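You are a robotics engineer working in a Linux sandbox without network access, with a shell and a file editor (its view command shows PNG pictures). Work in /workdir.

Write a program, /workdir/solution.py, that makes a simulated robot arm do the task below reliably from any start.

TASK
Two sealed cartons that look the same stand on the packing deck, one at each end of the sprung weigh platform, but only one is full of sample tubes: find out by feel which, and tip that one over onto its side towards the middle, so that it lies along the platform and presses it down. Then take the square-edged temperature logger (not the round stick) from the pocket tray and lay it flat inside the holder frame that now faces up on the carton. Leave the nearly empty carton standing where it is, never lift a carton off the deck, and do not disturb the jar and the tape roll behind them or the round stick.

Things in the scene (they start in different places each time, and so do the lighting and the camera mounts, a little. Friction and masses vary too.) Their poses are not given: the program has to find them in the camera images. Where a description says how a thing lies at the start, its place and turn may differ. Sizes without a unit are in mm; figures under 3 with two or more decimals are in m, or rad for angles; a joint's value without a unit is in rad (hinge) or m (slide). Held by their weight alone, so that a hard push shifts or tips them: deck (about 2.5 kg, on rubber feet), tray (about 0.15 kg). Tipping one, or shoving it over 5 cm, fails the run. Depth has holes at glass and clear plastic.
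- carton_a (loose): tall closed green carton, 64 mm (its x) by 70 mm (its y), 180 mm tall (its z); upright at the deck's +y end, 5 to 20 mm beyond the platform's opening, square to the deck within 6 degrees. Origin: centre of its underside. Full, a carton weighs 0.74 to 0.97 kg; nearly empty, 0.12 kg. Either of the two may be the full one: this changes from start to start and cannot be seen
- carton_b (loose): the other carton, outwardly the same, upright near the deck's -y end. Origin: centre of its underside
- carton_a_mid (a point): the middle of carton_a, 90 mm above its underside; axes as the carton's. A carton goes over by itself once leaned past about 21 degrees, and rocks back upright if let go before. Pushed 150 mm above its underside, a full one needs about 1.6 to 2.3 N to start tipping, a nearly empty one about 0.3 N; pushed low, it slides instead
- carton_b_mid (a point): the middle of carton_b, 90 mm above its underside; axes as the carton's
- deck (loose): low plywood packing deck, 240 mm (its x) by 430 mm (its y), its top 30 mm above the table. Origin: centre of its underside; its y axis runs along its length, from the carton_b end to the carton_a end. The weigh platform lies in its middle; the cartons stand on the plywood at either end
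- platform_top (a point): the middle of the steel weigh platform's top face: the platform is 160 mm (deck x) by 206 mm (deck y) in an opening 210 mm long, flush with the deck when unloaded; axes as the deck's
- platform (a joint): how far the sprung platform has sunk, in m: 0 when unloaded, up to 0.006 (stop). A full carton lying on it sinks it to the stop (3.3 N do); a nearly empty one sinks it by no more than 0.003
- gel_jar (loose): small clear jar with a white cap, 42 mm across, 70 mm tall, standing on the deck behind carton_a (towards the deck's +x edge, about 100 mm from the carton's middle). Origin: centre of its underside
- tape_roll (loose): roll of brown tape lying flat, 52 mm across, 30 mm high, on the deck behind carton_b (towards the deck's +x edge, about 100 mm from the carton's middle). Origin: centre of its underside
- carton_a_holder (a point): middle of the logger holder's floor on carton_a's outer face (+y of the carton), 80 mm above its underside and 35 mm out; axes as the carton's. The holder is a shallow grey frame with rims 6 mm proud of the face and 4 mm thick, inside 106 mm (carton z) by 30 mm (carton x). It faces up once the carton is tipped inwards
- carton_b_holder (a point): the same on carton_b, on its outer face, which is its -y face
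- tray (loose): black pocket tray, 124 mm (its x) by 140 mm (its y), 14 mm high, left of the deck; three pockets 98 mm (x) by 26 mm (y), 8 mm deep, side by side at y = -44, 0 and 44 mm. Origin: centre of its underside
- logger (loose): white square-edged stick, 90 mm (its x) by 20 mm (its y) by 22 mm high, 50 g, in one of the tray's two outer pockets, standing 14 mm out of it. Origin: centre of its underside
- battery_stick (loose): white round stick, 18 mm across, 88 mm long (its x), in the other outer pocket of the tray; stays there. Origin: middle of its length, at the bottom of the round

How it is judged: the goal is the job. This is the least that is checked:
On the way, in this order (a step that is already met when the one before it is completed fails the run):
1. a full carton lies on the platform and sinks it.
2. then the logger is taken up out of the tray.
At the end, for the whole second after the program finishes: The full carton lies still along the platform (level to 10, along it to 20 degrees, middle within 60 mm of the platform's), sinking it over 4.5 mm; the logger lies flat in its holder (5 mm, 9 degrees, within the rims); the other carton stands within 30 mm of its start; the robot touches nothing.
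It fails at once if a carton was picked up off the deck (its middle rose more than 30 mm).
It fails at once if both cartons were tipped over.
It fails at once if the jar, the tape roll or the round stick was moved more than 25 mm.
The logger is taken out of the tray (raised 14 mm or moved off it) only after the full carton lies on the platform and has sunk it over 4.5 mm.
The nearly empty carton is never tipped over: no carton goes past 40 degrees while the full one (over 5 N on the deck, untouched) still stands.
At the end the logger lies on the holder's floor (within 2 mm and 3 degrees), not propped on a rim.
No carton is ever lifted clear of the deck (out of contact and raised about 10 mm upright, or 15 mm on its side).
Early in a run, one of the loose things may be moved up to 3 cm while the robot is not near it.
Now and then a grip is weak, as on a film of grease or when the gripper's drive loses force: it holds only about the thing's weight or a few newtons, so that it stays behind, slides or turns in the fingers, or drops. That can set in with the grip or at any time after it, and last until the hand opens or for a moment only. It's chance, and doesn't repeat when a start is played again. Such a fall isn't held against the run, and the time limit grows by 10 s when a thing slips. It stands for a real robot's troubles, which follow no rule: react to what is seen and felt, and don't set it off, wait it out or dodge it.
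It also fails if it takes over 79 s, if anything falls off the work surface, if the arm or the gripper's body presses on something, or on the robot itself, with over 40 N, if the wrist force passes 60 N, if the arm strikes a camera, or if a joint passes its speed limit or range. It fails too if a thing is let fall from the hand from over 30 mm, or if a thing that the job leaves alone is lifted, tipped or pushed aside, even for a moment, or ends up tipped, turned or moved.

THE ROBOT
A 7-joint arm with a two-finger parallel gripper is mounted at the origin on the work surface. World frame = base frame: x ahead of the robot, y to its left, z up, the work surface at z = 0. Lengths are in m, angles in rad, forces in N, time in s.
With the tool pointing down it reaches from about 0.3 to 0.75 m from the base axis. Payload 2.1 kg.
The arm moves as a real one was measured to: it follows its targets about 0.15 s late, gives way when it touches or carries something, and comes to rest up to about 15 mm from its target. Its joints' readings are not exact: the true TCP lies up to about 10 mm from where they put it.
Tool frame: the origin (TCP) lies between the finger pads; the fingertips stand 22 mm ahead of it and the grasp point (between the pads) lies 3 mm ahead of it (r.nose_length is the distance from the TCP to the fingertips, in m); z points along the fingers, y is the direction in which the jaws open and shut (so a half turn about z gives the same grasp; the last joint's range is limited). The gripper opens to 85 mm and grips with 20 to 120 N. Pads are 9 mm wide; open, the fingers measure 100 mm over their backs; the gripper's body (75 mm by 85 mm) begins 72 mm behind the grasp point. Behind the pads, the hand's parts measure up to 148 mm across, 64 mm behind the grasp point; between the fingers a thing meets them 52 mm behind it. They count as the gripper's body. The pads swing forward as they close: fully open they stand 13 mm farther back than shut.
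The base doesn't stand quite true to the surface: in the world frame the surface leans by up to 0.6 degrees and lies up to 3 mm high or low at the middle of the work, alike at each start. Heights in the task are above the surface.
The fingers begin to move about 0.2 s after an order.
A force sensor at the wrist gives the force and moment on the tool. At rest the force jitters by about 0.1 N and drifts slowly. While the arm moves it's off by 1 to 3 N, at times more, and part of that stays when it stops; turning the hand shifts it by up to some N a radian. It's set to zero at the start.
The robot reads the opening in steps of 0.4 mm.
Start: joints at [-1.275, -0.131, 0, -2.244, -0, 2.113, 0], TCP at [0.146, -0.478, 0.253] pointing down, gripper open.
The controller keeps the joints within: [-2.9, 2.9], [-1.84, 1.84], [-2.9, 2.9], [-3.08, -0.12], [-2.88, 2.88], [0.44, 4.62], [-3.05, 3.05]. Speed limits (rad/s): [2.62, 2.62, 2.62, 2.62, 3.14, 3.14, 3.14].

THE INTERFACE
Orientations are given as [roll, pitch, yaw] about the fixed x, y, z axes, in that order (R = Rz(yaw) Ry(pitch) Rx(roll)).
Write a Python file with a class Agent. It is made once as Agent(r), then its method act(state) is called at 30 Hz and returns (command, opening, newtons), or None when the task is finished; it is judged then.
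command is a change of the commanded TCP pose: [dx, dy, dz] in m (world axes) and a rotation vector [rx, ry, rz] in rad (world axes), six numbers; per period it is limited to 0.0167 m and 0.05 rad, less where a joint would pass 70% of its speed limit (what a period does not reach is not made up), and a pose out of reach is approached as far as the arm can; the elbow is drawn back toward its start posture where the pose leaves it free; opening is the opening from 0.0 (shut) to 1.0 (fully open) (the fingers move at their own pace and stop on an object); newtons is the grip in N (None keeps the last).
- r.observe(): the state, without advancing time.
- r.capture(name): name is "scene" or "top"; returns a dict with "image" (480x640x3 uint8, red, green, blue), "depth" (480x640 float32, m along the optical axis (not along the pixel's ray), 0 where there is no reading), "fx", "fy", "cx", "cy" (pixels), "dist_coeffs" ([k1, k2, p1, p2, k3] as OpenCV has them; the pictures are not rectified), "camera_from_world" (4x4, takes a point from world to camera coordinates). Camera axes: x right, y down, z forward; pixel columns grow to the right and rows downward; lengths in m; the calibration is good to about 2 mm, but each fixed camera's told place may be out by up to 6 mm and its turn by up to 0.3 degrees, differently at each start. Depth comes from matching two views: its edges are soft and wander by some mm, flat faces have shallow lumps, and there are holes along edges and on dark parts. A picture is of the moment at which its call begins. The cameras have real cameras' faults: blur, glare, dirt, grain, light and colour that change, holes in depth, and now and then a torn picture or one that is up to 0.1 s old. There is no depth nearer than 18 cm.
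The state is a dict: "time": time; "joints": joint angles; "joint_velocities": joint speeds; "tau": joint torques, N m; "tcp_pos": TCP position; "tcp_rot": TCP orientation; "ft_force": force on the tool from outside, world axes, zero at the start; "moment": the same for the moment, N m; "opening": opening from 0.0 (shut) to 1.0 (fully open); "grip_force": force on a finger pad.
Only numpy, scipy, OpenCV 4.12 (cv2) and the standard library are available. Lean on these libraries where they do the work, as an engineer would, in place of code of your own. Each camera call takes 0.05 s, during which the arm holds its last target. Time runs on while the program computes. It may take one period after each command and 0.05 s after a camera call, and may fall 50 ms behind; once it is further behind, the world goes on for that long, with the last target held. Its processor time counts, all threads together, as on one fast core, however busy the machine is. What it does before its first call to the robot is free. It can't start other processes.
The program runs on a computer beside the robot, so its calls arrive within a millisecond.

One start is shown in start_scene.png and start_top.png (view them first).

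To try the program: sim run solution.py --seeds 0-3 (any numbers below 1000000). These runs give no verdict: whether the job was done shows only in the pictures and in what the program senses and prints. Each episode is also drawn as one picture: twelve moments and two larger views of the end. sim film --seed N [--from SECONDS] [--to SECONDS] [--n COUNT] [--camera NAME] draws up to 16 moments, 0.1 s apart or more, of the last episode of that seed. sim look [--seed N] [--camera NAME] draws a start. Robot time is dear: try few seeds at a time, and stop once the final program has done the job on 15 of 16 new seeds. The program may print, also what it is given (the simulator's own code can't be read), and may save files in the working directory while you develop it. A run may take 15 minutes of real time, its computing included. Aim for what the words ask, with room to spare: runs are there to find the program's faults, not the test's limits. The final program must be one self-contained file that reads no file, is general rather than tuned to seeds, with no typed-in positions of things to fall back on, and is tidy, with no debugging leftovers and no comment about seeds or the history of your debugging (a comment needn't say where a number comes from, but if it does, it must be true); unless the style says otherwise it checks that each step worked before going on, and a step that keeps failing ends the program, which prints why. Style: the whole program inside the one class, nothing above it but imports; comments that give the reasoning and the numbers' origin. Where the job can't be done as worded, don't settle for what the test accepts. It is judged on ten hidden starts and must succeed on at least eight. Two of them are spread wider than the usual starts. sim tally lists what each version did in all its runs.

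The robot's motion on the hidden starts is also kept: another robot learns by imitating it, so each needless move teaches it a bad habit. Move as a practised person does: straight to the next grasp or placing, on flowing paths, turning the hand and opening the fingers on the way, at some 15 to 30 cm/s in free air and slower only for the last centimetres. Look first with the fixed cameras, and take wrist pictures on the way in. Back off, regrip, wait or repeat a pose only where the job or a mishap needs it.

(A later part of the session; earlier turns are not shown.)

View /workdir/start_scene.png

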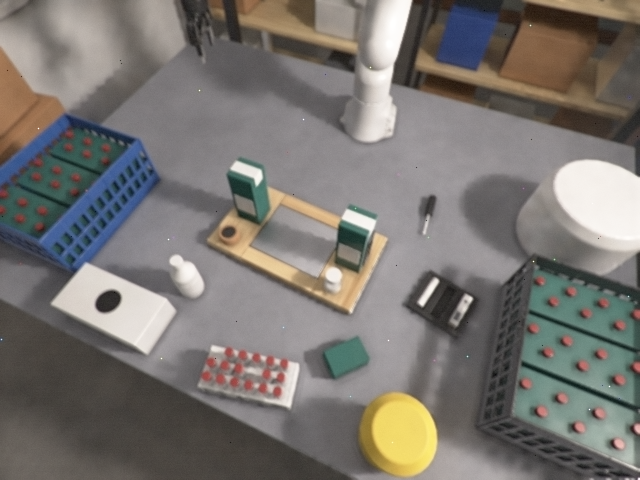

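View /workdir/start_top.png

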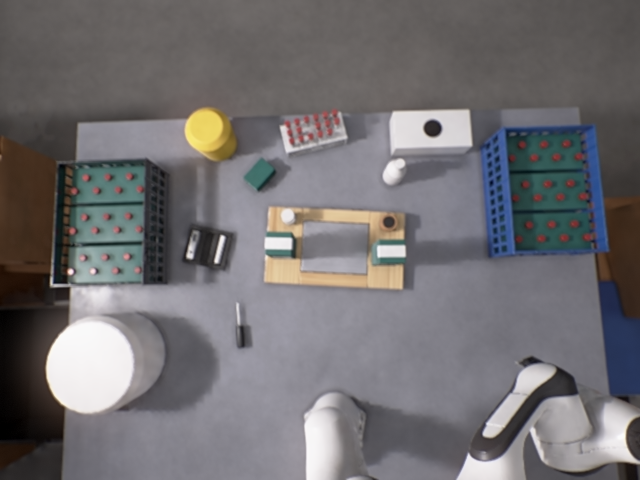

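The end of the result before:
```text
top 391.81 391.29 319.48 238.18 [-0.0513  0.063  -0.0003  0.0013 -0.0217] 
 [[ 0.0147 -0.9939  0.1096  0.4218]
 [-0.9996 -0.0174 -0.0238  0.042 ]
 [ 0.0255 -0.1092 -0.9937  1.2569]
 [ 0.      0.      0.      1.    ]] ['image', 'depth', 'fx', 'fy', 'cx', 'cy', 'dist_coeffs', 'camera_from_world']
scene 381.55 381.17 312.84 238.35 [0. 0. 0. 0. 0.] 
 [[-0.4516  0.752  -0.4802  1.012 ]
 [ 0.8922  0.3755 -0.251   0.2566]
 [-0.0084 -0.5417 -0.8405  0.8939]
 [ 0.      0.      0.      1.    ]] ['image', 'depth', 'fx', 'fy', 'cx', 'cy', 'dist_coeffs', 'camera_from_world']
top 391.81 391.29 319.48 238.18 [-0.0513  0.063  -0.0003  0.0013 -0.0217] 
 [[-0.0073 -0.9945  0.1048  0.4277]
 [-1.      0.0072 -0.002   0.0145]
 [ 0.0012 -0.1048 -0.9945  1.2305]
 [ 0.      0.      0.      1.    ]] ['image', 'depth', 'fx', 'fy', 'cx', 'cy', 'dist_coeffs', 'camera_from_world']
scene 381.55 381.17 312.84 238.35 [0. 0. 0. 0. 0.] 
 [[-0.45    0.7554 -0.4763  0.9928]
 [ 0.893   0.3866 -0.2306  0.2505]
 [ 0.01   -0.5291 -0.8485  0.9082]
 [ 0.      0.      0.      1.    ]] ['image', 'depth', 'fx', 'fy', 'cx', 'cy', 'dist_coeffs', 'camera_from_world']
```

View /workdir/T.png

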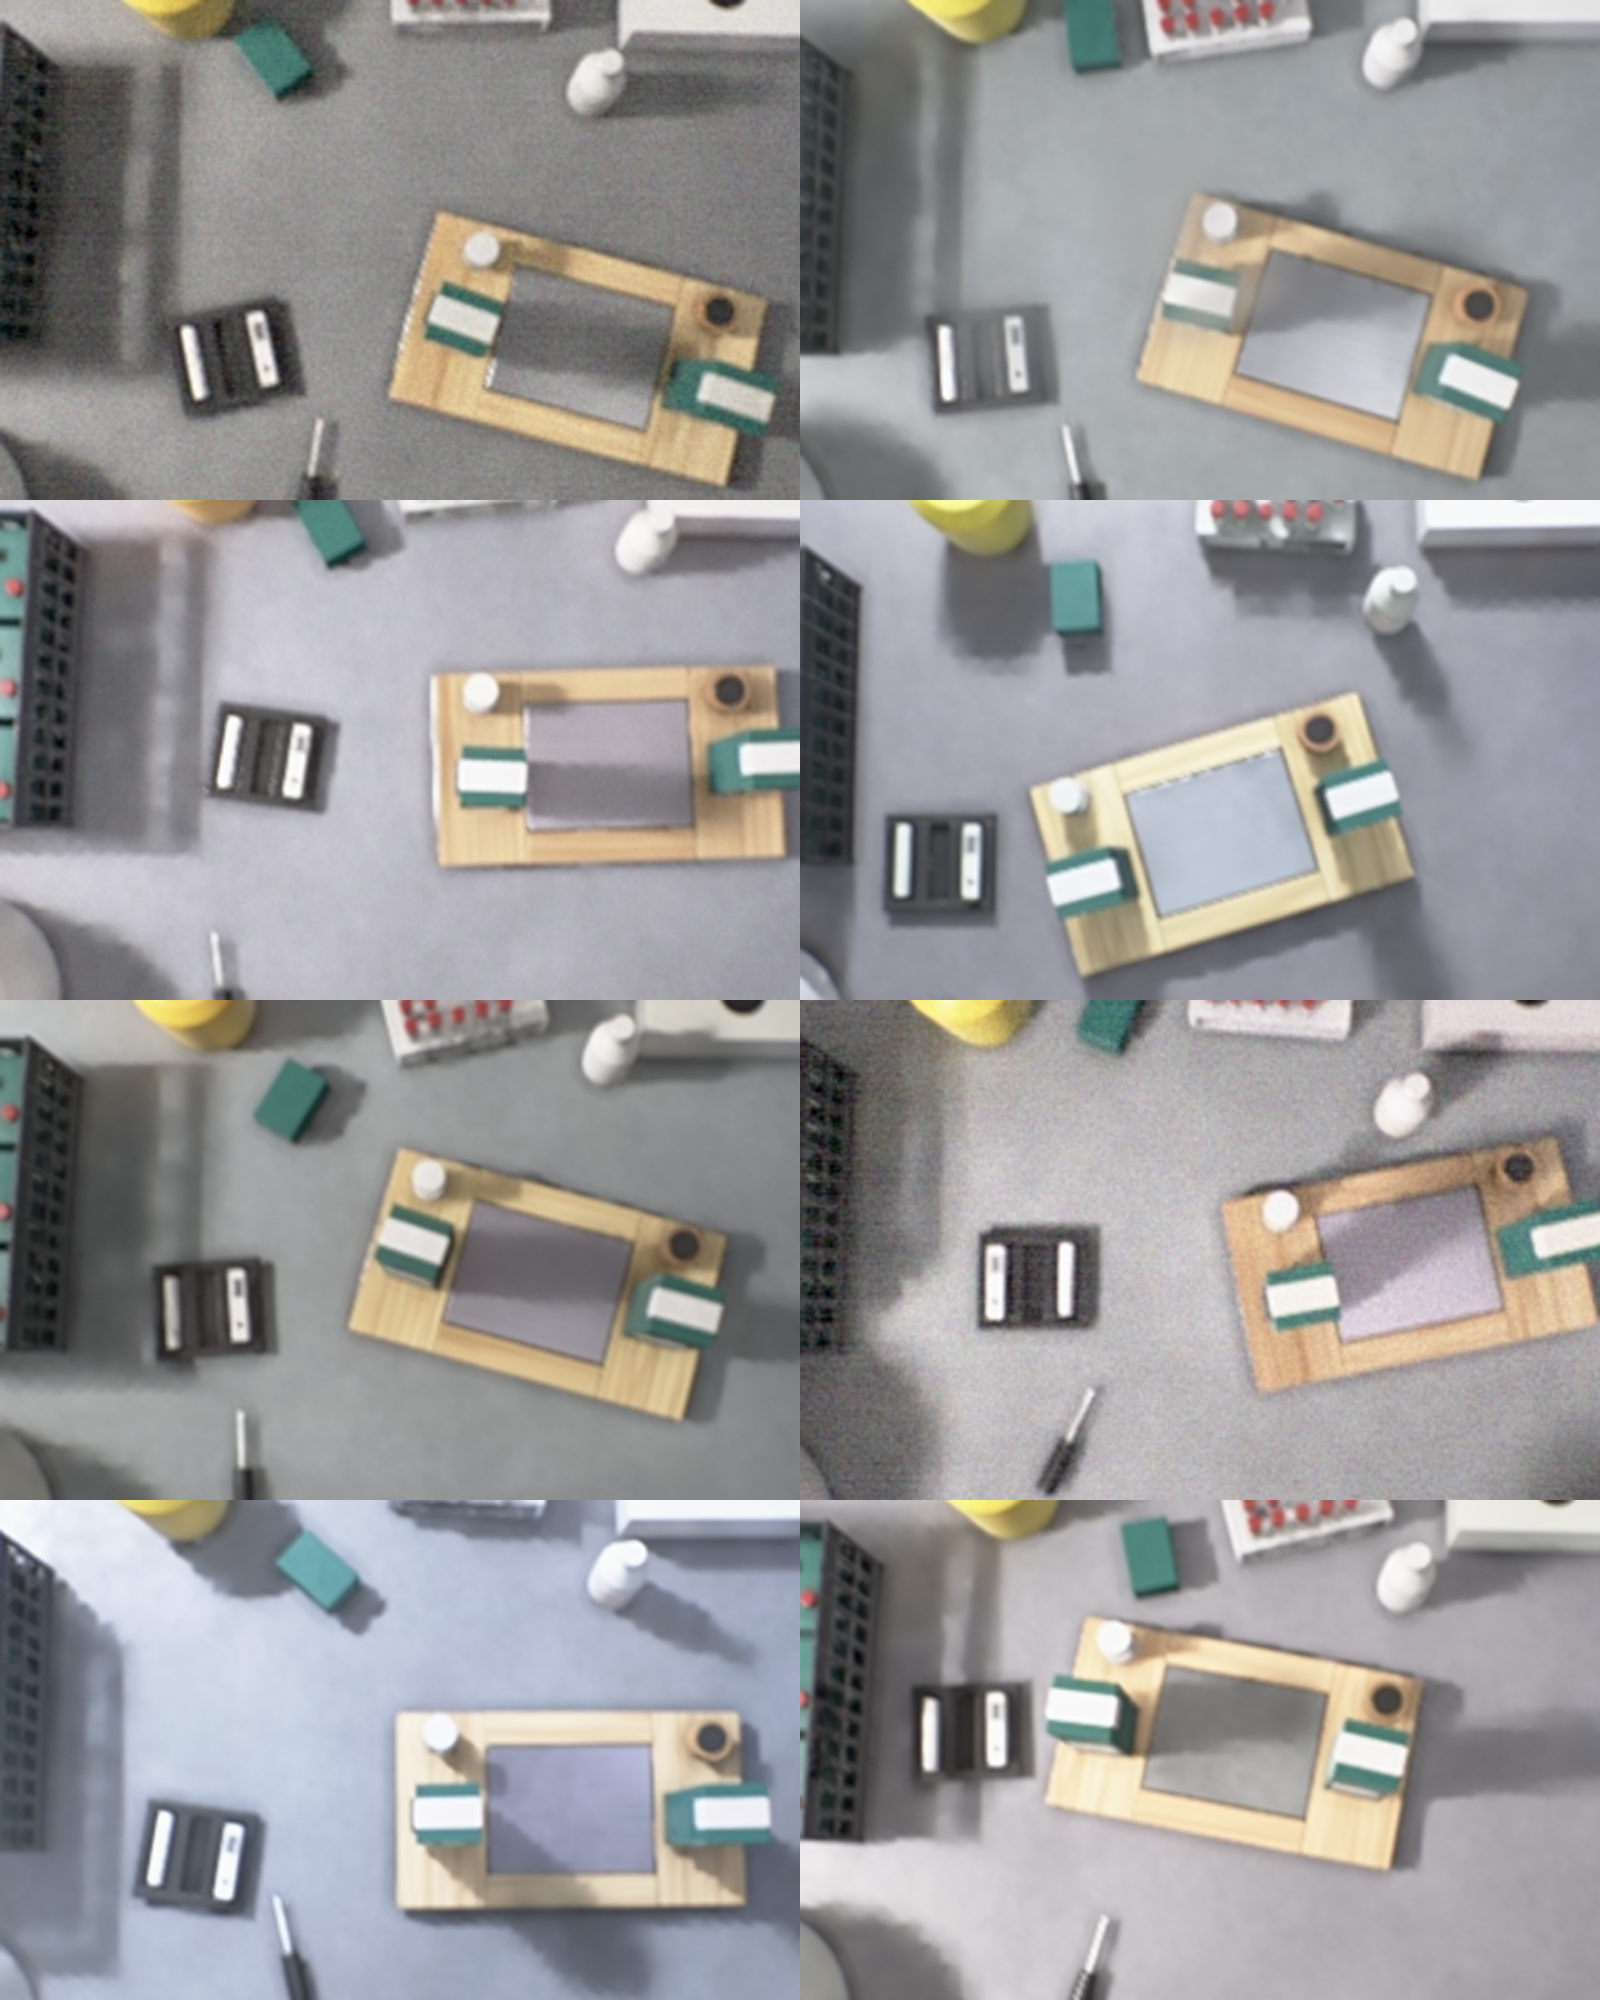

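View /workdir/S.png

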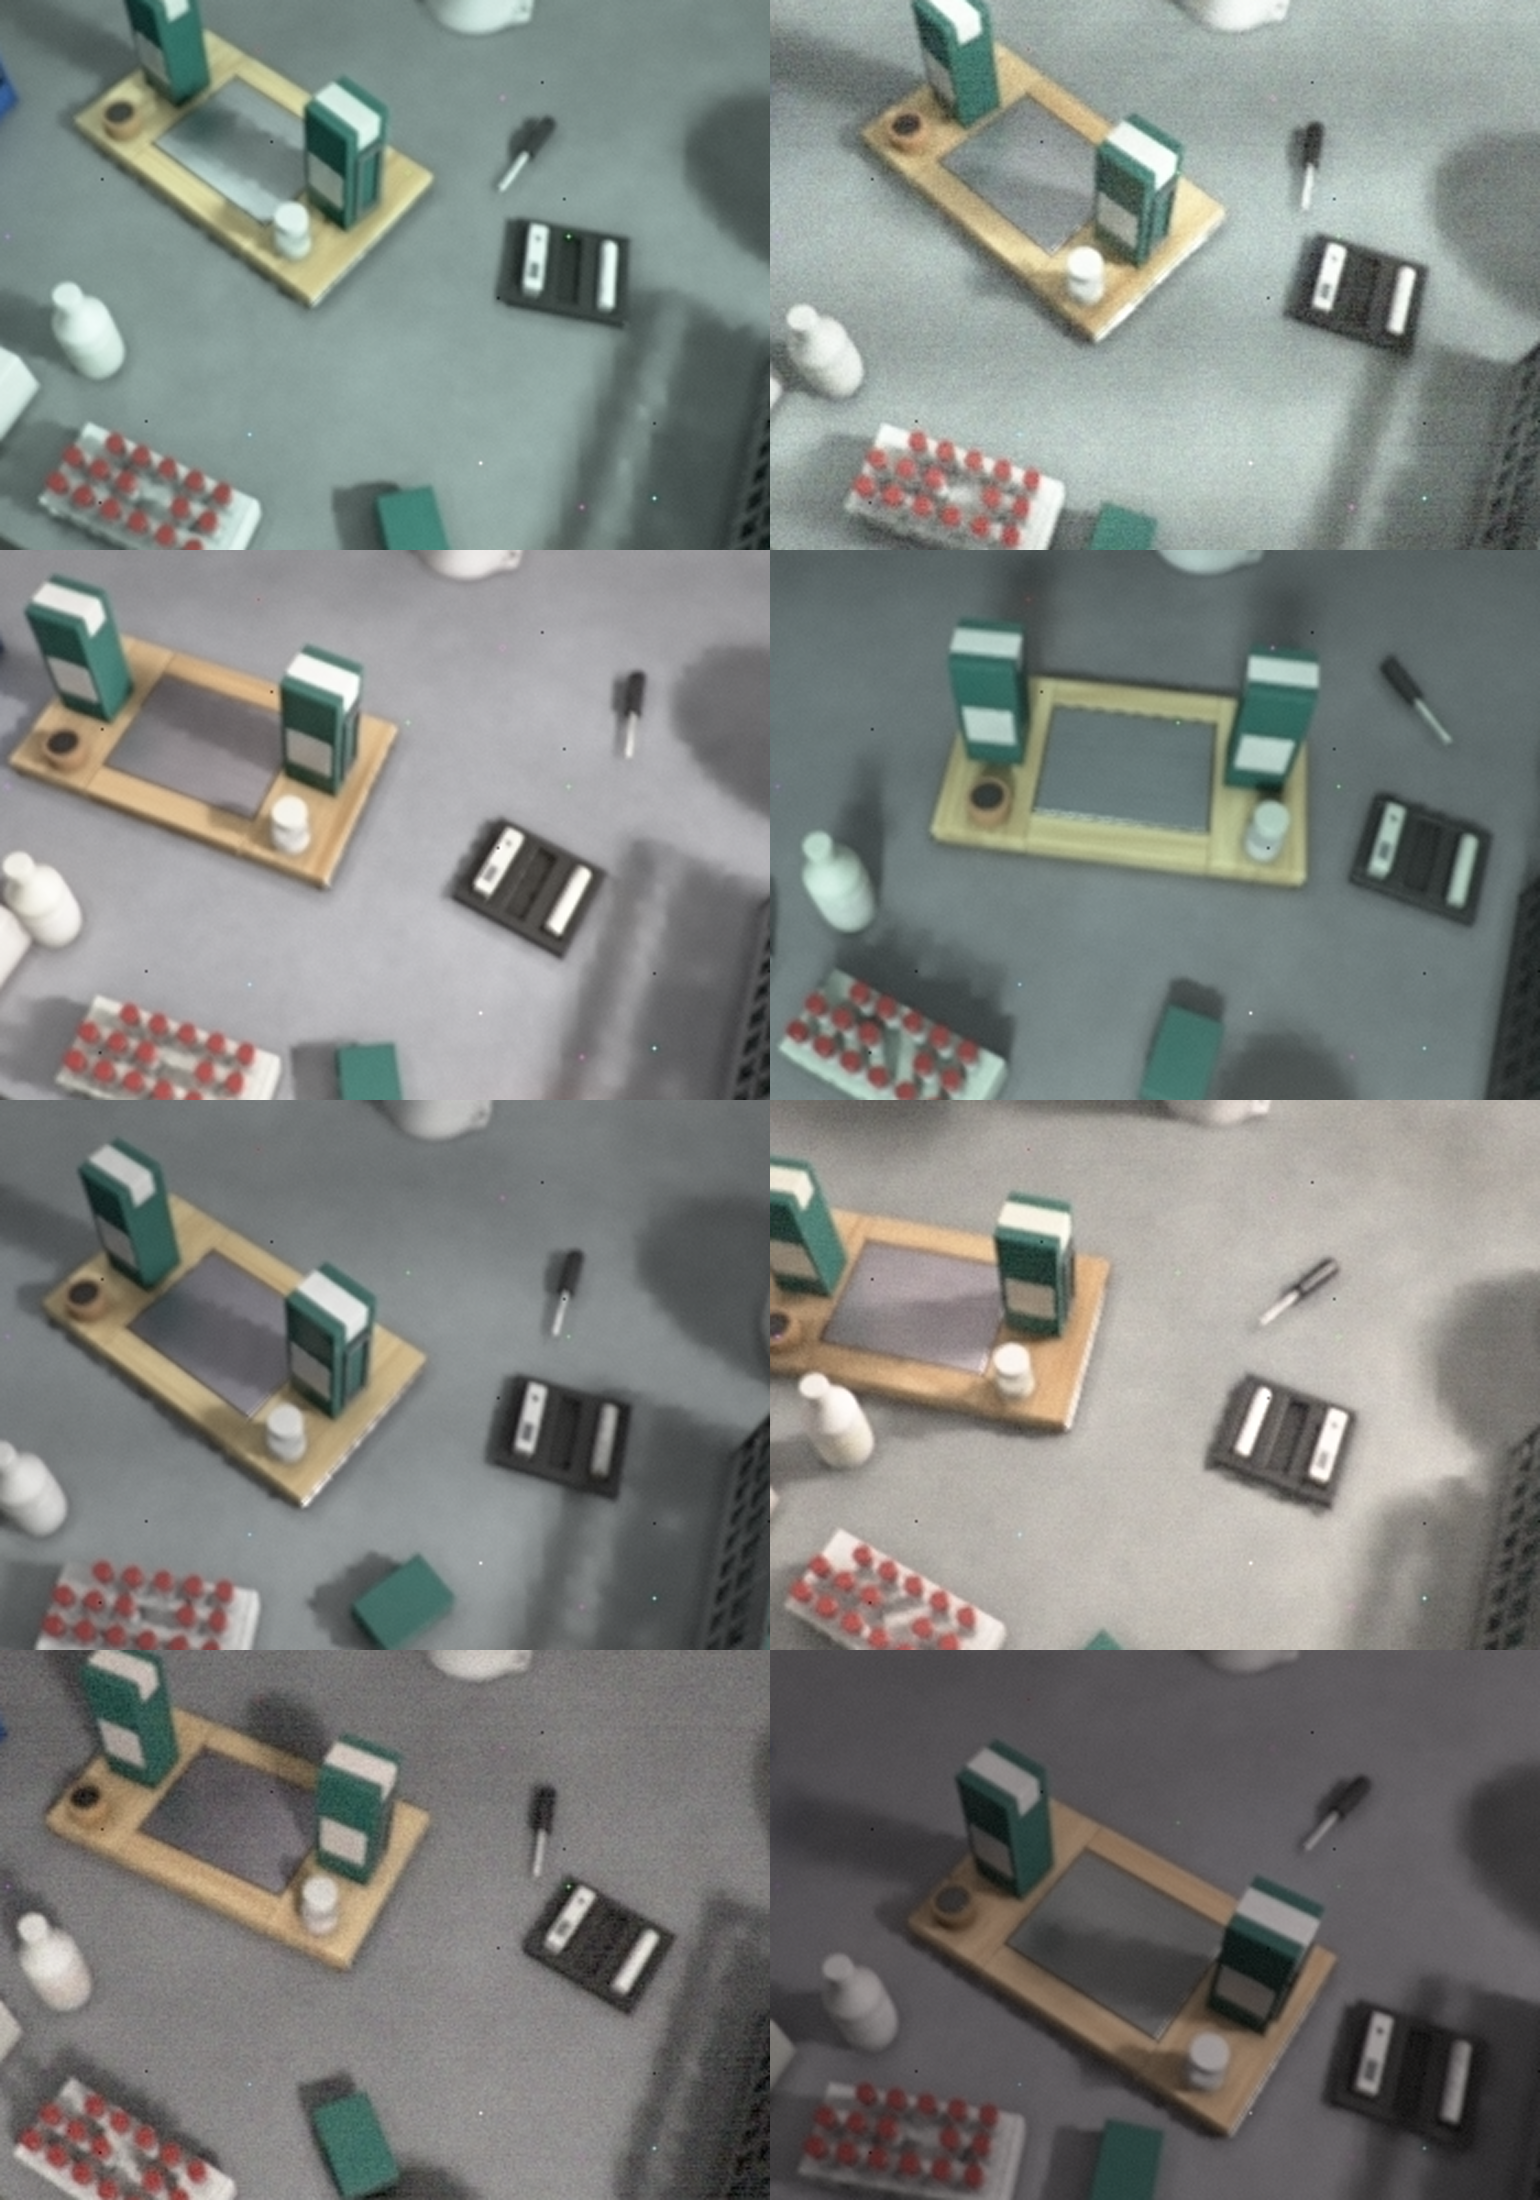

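```bash
cd /workdir; cat > lib.py <<'E'
import pickle,glob,numpy as np,cv2
np.set_printoptions(precision=4,suppress=True,linewidth=150)
def cloud(c):
    K=np.array([[c['fx'],0,c['cx']],[0,c['fy'],c['cy']],[0,0,1]])
    u,v=np.meshgrid(np.arange(640.),np.arange(480.))
    r=cv2.undistortPoints(np.stack([u,v],-1).reshape(-1,1,2),K,np.array(c['dist_coeffs'],float)).reshape(480,640,2)
    d=c['depth'];P=np.dstack([r*d[...,None],d]);W=np.linalg.inv(c['camera_from_world'])
    P=P@W[:3,:3].T+W[:3,3];P[d==0]=np.nan
    return P
E
cat > v2.py <<'E'
from lib import *
fs=sorted(glob.glob('data/c*.pkl'))
rows=[]
def col(z,lo,hi):
    im=cv2.applyColorMap(np.uint8(np.clip((np.nan_to_num(z)-lo)/(hi-lo),0,1)*255),cv2.COLORMAP_TURBO);im[np.isnan(z)]=0;return im
for f in fs[:4]:
    d=pickle.load(open(f,'rb'))
    t=cloud(d['caps'][0][1])[140:340,140:480,2];s=cloud(d['caps'][1][1])[130:330,170:510,2]
    t2=cloud(d['caps'][2][1])[140:340,140:480,2]
    print(np.nanstd(t-t2),np.nanmedian(abs(t-t2)),np.nanmedian(t),np.nanmedian(s))
    rows.append(np.hstack([cv2.resize(col(z,-.015,.05),None,fx=2.4,fy=2.4,interpolation=0) for z in (t,s)]))
cv2.imwrite('D.png',np.vstack(rows))
E
python3 v2.py
```

View /workdir/D.png

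```text
0.004842587806152914 0.003018639101199483 0.0015983221467164022 -0.0019689744963528044
0.004740191409923408 0.0029819583354935286 0.00018117256517857783 0.011932316952707023
0.004914760385374984 0.0030468957745497516 0.005651433840594855 -0.0029984900759718602
0.005036121404046035 0.0031114309670431384 -0.006928497894238994 -0.003954010986585543
```

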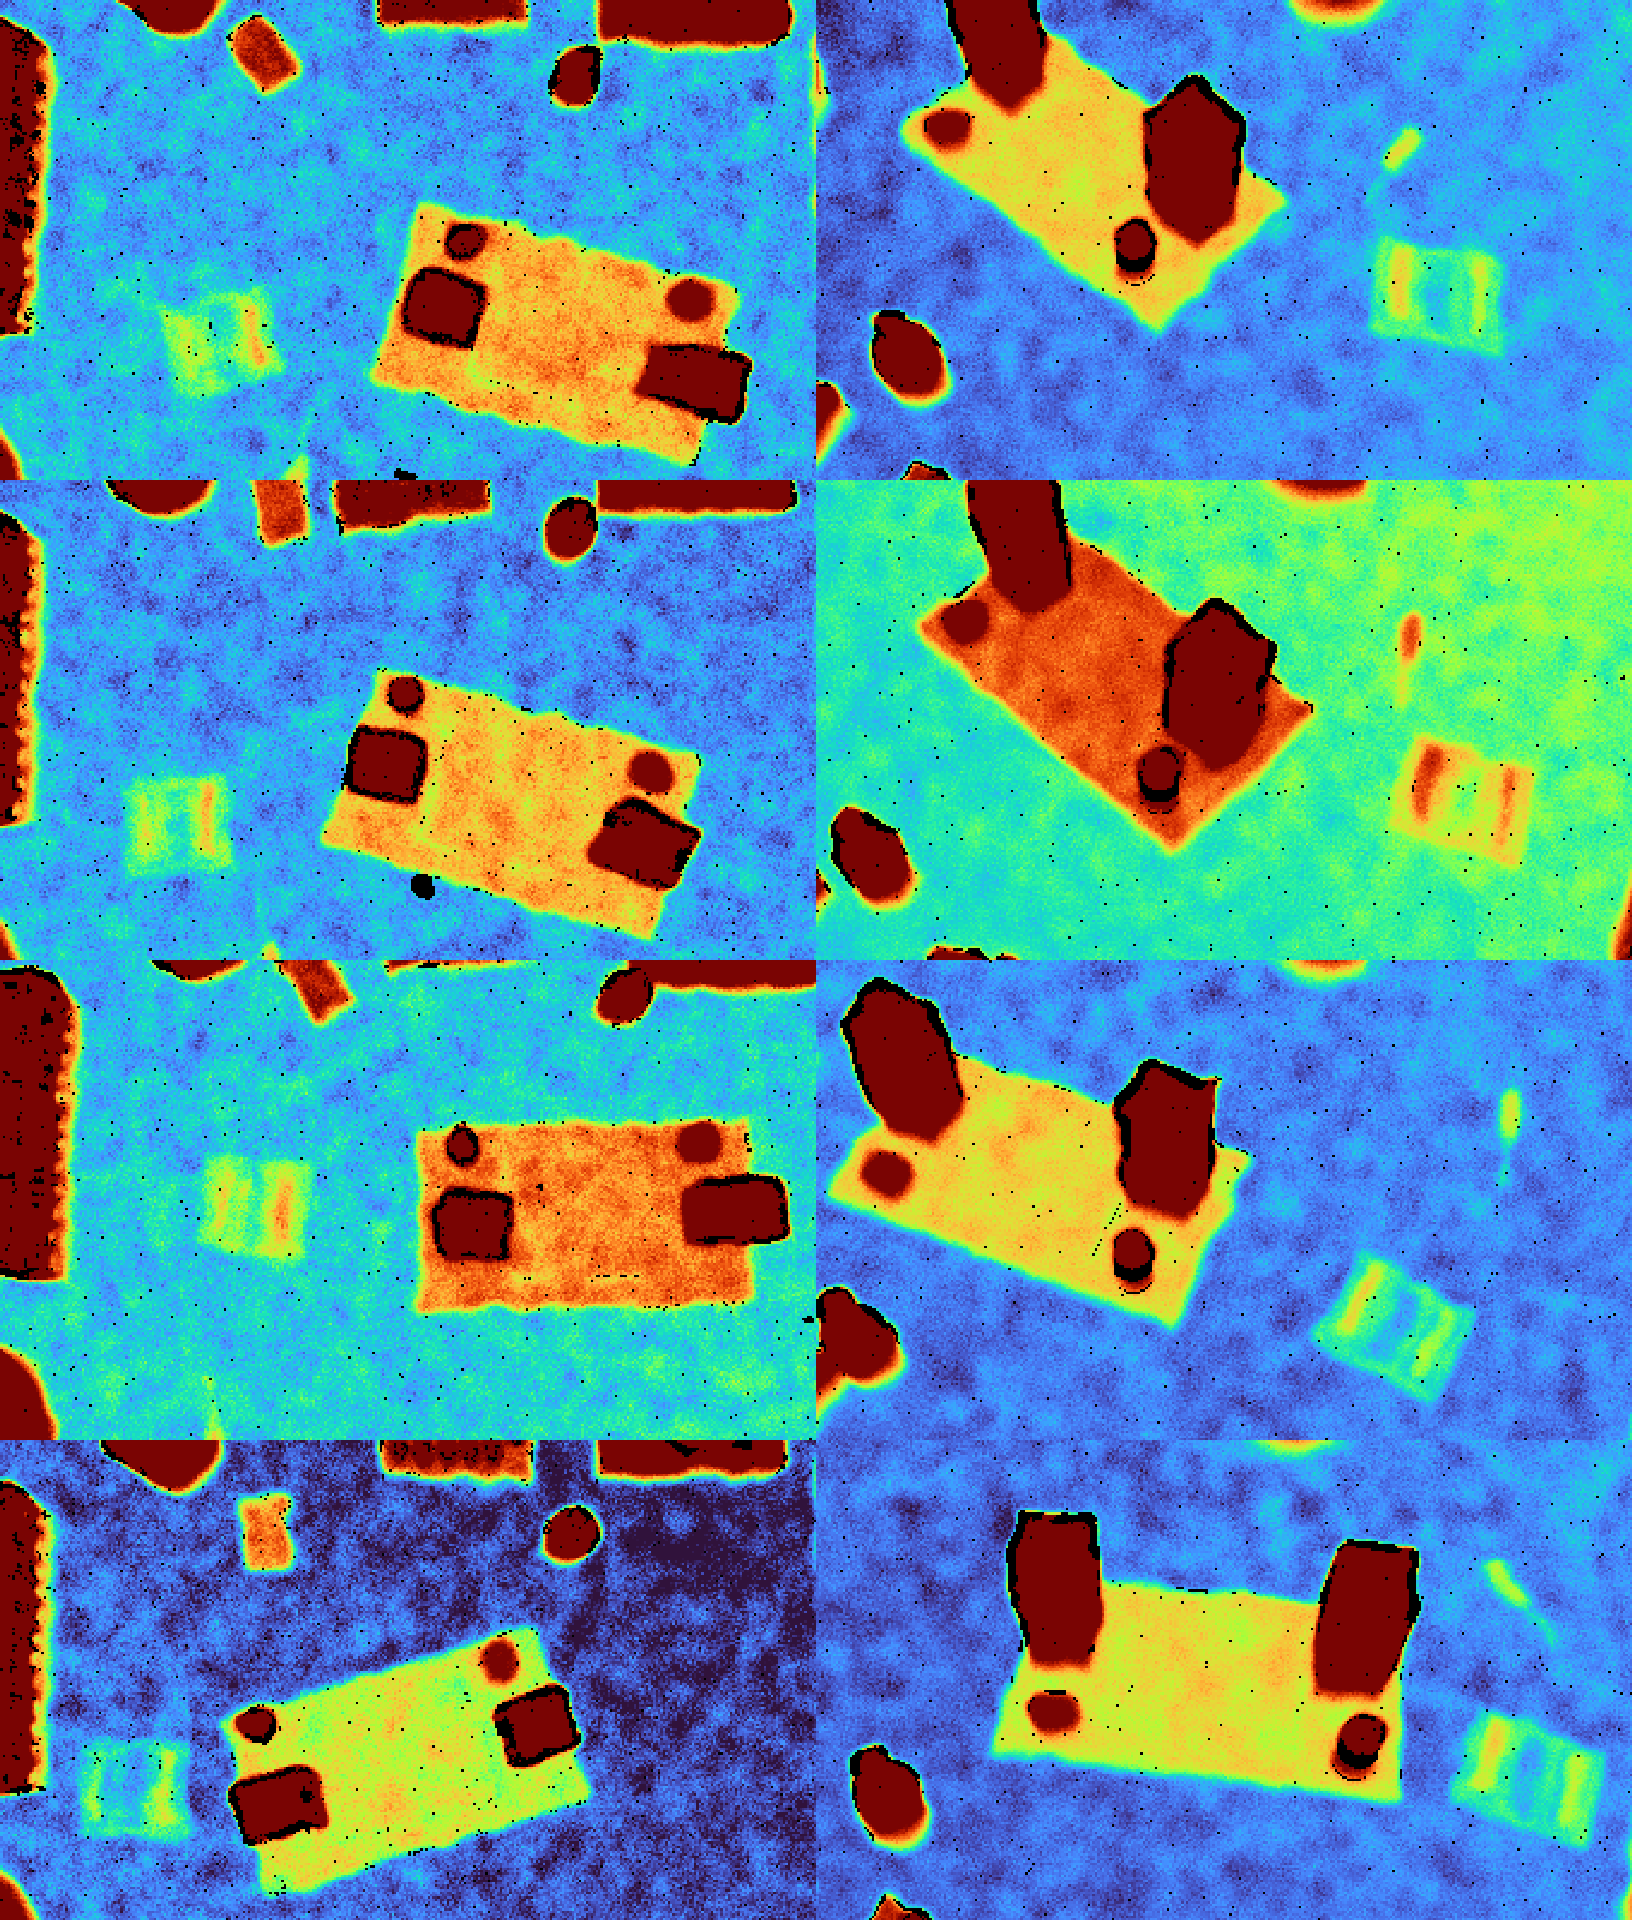

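```bash
cd /workdir; mkdir -p ex; cat > ex1.py <<'E'
import numpy as np, pickle, os, cv2
from scipy.spatial.transform import Rotation as Ro
def cloud(c):
    K=np.array([[c['fx'],0,c['cx']],[0,c['fy'],c['cy']],[0,0,1]])
    u,v=np.meshgrid(np.arange(640.),np.arange(480.))
    r=cv2.undistortPoints(np.stack([u,v],-1).reshape(-1,1,2),K,np.array(c['dist_coeffs'],float)).reshape(480,640,2)
    d=c['depth'];P=np.dstack([r*d[...,None],d]);W=np.linalg.inv(c['camera_from_world'])
    P=P@W[:3,:3].T+W[:3,3];P[d==0]=np.nan
    return P
class Agent:
    def __init__(s,r):
        s.r=r;s.g=s.run();s.log=[];s.caps=[];s.op=1.;s.tag=''
    def act(s,st):
        s.st=st
        try: c=next(s.g)
        except StopIteration:
            pickle.dump((s.log,s.caps),open('ex/e1_%d.pkl'%os.getpid(),'wb'));print(os.getpid());return None
        s.log.append(dict(st,cmd=s.p.copy(),tag=s.tag))
        return c,s.op,20
    def cap(s,tag):
        for n in('top','scene'): s.caps.append((tag,n,s.st,s.r.capture(n)))
    def go(s,p,T,R=None,lin=False):
        p0=s.p.copy();R0=s.R;rv=((R or R0)*R0.inv()).as_rotvec();n=int(T*30)
        for i in range(1,n+1):
            t=i/n;a=t if lin else t**3*(10-15*t+6*t*t)
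            q=p0+a*(p-p0);Q=Ro.from_rotvec(rv*a)*R0
            c=np.r_[q-s.p,(Q*s.R.inv()).as_rotvec()];s.p=q;s.R=Q
            yield c
    def wait(s,T): yield from s.go(s.p,T)
    def run(s):
        s.p=s.st['tcp_pos'].copy();s.R=Ro.from_euler('xyz',s.st['tcp_rot'])
        s.cap('start');P=cloud(s.caps[0][3])
        m=(abs(P[...,2]-.21)<.02)&(P[...,0]>.3)&(P[...,0]<.7)&(abs(P[...,1])<.33)
        n,l,stt,_=cv2.connectedComponentsWithStats(m.astype(np.uint8))
        cs=sorted([np.median(P[l==i],0) for i in range(1,n) if 300<stt[i,4]<900],key=lambda c:c[1]);print(cs)
        b,a=cs;u=a-b;u[2]=0;u/=np.linalg.norm(u);yaw=np.arctan2(u[1],u[0])-np.pi
        R=Ro.from_euler('xyz',[np.pi,0,yaw]);s.op=.3;Z=np.array([0,0,1.])
        for c,d,nm in((b,u,'b'),(a,-u,'a')):
            c=c.copy();c[2]=.21
            s.tag='move'
            if nm=='a':
                yield from s.go(s.p+Z*.07,.8)
                yield from s.go(c-d*.09+Z*.07,2.2)
                yield from s.go(c-d*.09,.8)
            else: yield from s.go(c-d*.09,2.2,R)
            s.tag='rest';yield from s.wait(1);s.cap('pre'+nm)
            s.tag='push';yield from s.go(c-d*.02,2.4,lin=True)
            s.tag='hold';yield from s.wait(1);s.cap('hold'+nm)
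            s.tag='back';yield from s.go(c-d*.07,1.6,lin=True)
            s.tag='rest';yield from s.wait(1)
            s.tag='push';yield from s.go(c-d*.02,.8,lin=True)
            s.tag='hold';yield from s.wait(1)
            s.tag='back';yield from s.go(c-d*.07,.8,lin=True)
            s.tag='rest';yield from s.wait(.7)
        s.tag='tip';yield from s.go(c+d*.055+Z*.012,1.6)
        yield from s.go(s.p+Z*.05,.7);s.cap('tipped')
        s.tag='move';yield from s.go(np.array([.45,.36,.15]),2,Ro.from_euler('xyz',[np.pi,0,0]));s.tag='rest';yield from s.wait(1)
        s.cap('end');s.cap('end')
E
sim run ex1.py --seeds 0-1; ls pics ex
```

```text
seed 0: ran (34.0 s)
  peaks (forces smoothed over 0.04 s; joint_speed as a share of its limit): {'wrist_N': 3.69, 'joint_speed': 0.31}
  printed:
    [array([ 0.3942208 , -0.22112833,  0.20815779]), array([0.48370454, 0.06376247, 0.20902601])]
    4753
seed 1: ran (34.0 s)
  peaks (forces smoothed over 0.04 s; joint_speed as a share of its limit): {'wrist_N': 3.8, 'joint_speed': 0.29}
  printed:
    [array([ 0.47522787, -0.09142199,  0.20059157]), array([0.3921045 , 0.20676959, 0.20355508])]
    4754
seed 0 drawn, picture: /workdir/pics/film_10_0.png
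seed 1 drawn, picture: /workdir/pics/film_10_1.png
2 run
ex:
e1_4753.pkl
e1_4754.pkl

pics:
film_10_0.png
film_10_1.png
```

View /workdir/pics/film_10_0.png

```bash
cd /workdir; cat >> lib.py <<'E'
def plot(t,panels,fn,W=1700,H=200,marks=None):
    ims=[];cols=[(0,0,220),(0,160,0),(220,0,0),(0,160,200),(200,0,200),(180,180,0),(0,0,0)]
    for name,Y in panels:
        Y=np.asarray(Y,float).reshape(len(t),-1);im=np.full((H,W,3),255,np.uint8)
        lo,hi=np.nanmin(Y),np.nanmax(Y);hi+=1e-9
        X=lambda a:(60+(a-t[0])/(t[-1]-t[0])*(W-70));f=lambda y:H-10-(y-lo)/(hi-lo)*(H-20)
        stp=10**np.floor(np.log10((hi-lo)/2));stp*=1 if (hi-lo)/stp<8 else 2
        for y in np.arange(np.ceil(lo/stp)*stp,hi,stp):
            cv2.line(im,(60,int(f(y))),(W,int(f(y))),(220,)*3);cv2.putText(im,'%.3g'%round(y,6),(2,int(f(y))+4),0,.4,(0,0,0))
        for x in range(int(t[0])+1,int(t[-1])+1):
            cv2.line(im,(int(X(x)),0),(int(X(x)),H),(235,)*3);cv2.putText(im,str(x),(int(X(x)),H-2),0,.35,(0,0,0))
        for x,l in marks or []:
            cv2.line(im,(int(X(x)),0),(int(X(x)),H),(150,)*3);cv2.putText(im,l,(int(X(x)),22),0,.35,(0,0,0))
        for k in range(Y.shape[1]): cv2.polylines(im,[np.int32(np.c_[X(t),f(Y[:,k])])],False,cols[k%7],1,cv2.LINE_AA)
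        cv2.putText(im,name,(70,10),0,.45,(0,0,0));im[-1]=0;ims.append(im)
    cv2.imwrite(fn,np.vstack(ims))
E
cat > v3.py <<'E'
from lib import *
for k,f in enumerate(sorted(glob.glob('ex/e1*'))):
    L,C=pickle.load(open(f,'rb'));g=lambda k:np.array([l[k] for l in L]);t=g('time')
    mk=[(t[i],L[i]['tag']) for i in range(1,len(L)) if L[i]['tag']!=L[i-1]['tag']]
    plot(t,[('F',g('ft_force')),('M',g('moment')),('err',np.clip(g('tcp_pos')-g('cmd'),-.02,.02)),('qd',np.clip(g('joint_velocities'),-.2,.2)),('pos',g('tcp_pos')-g('tcp_pos').mean(0)),('rp',np.c_[g('tcp_rot')[:,0]%(2*np.pi)-np.pi,g('tcp_rot')[:,1]])],'P%d.png'%k,marks=mk,H=230)
E
python3 v3.py
```

View /workdir/P0.png

View /workdir/P1.png

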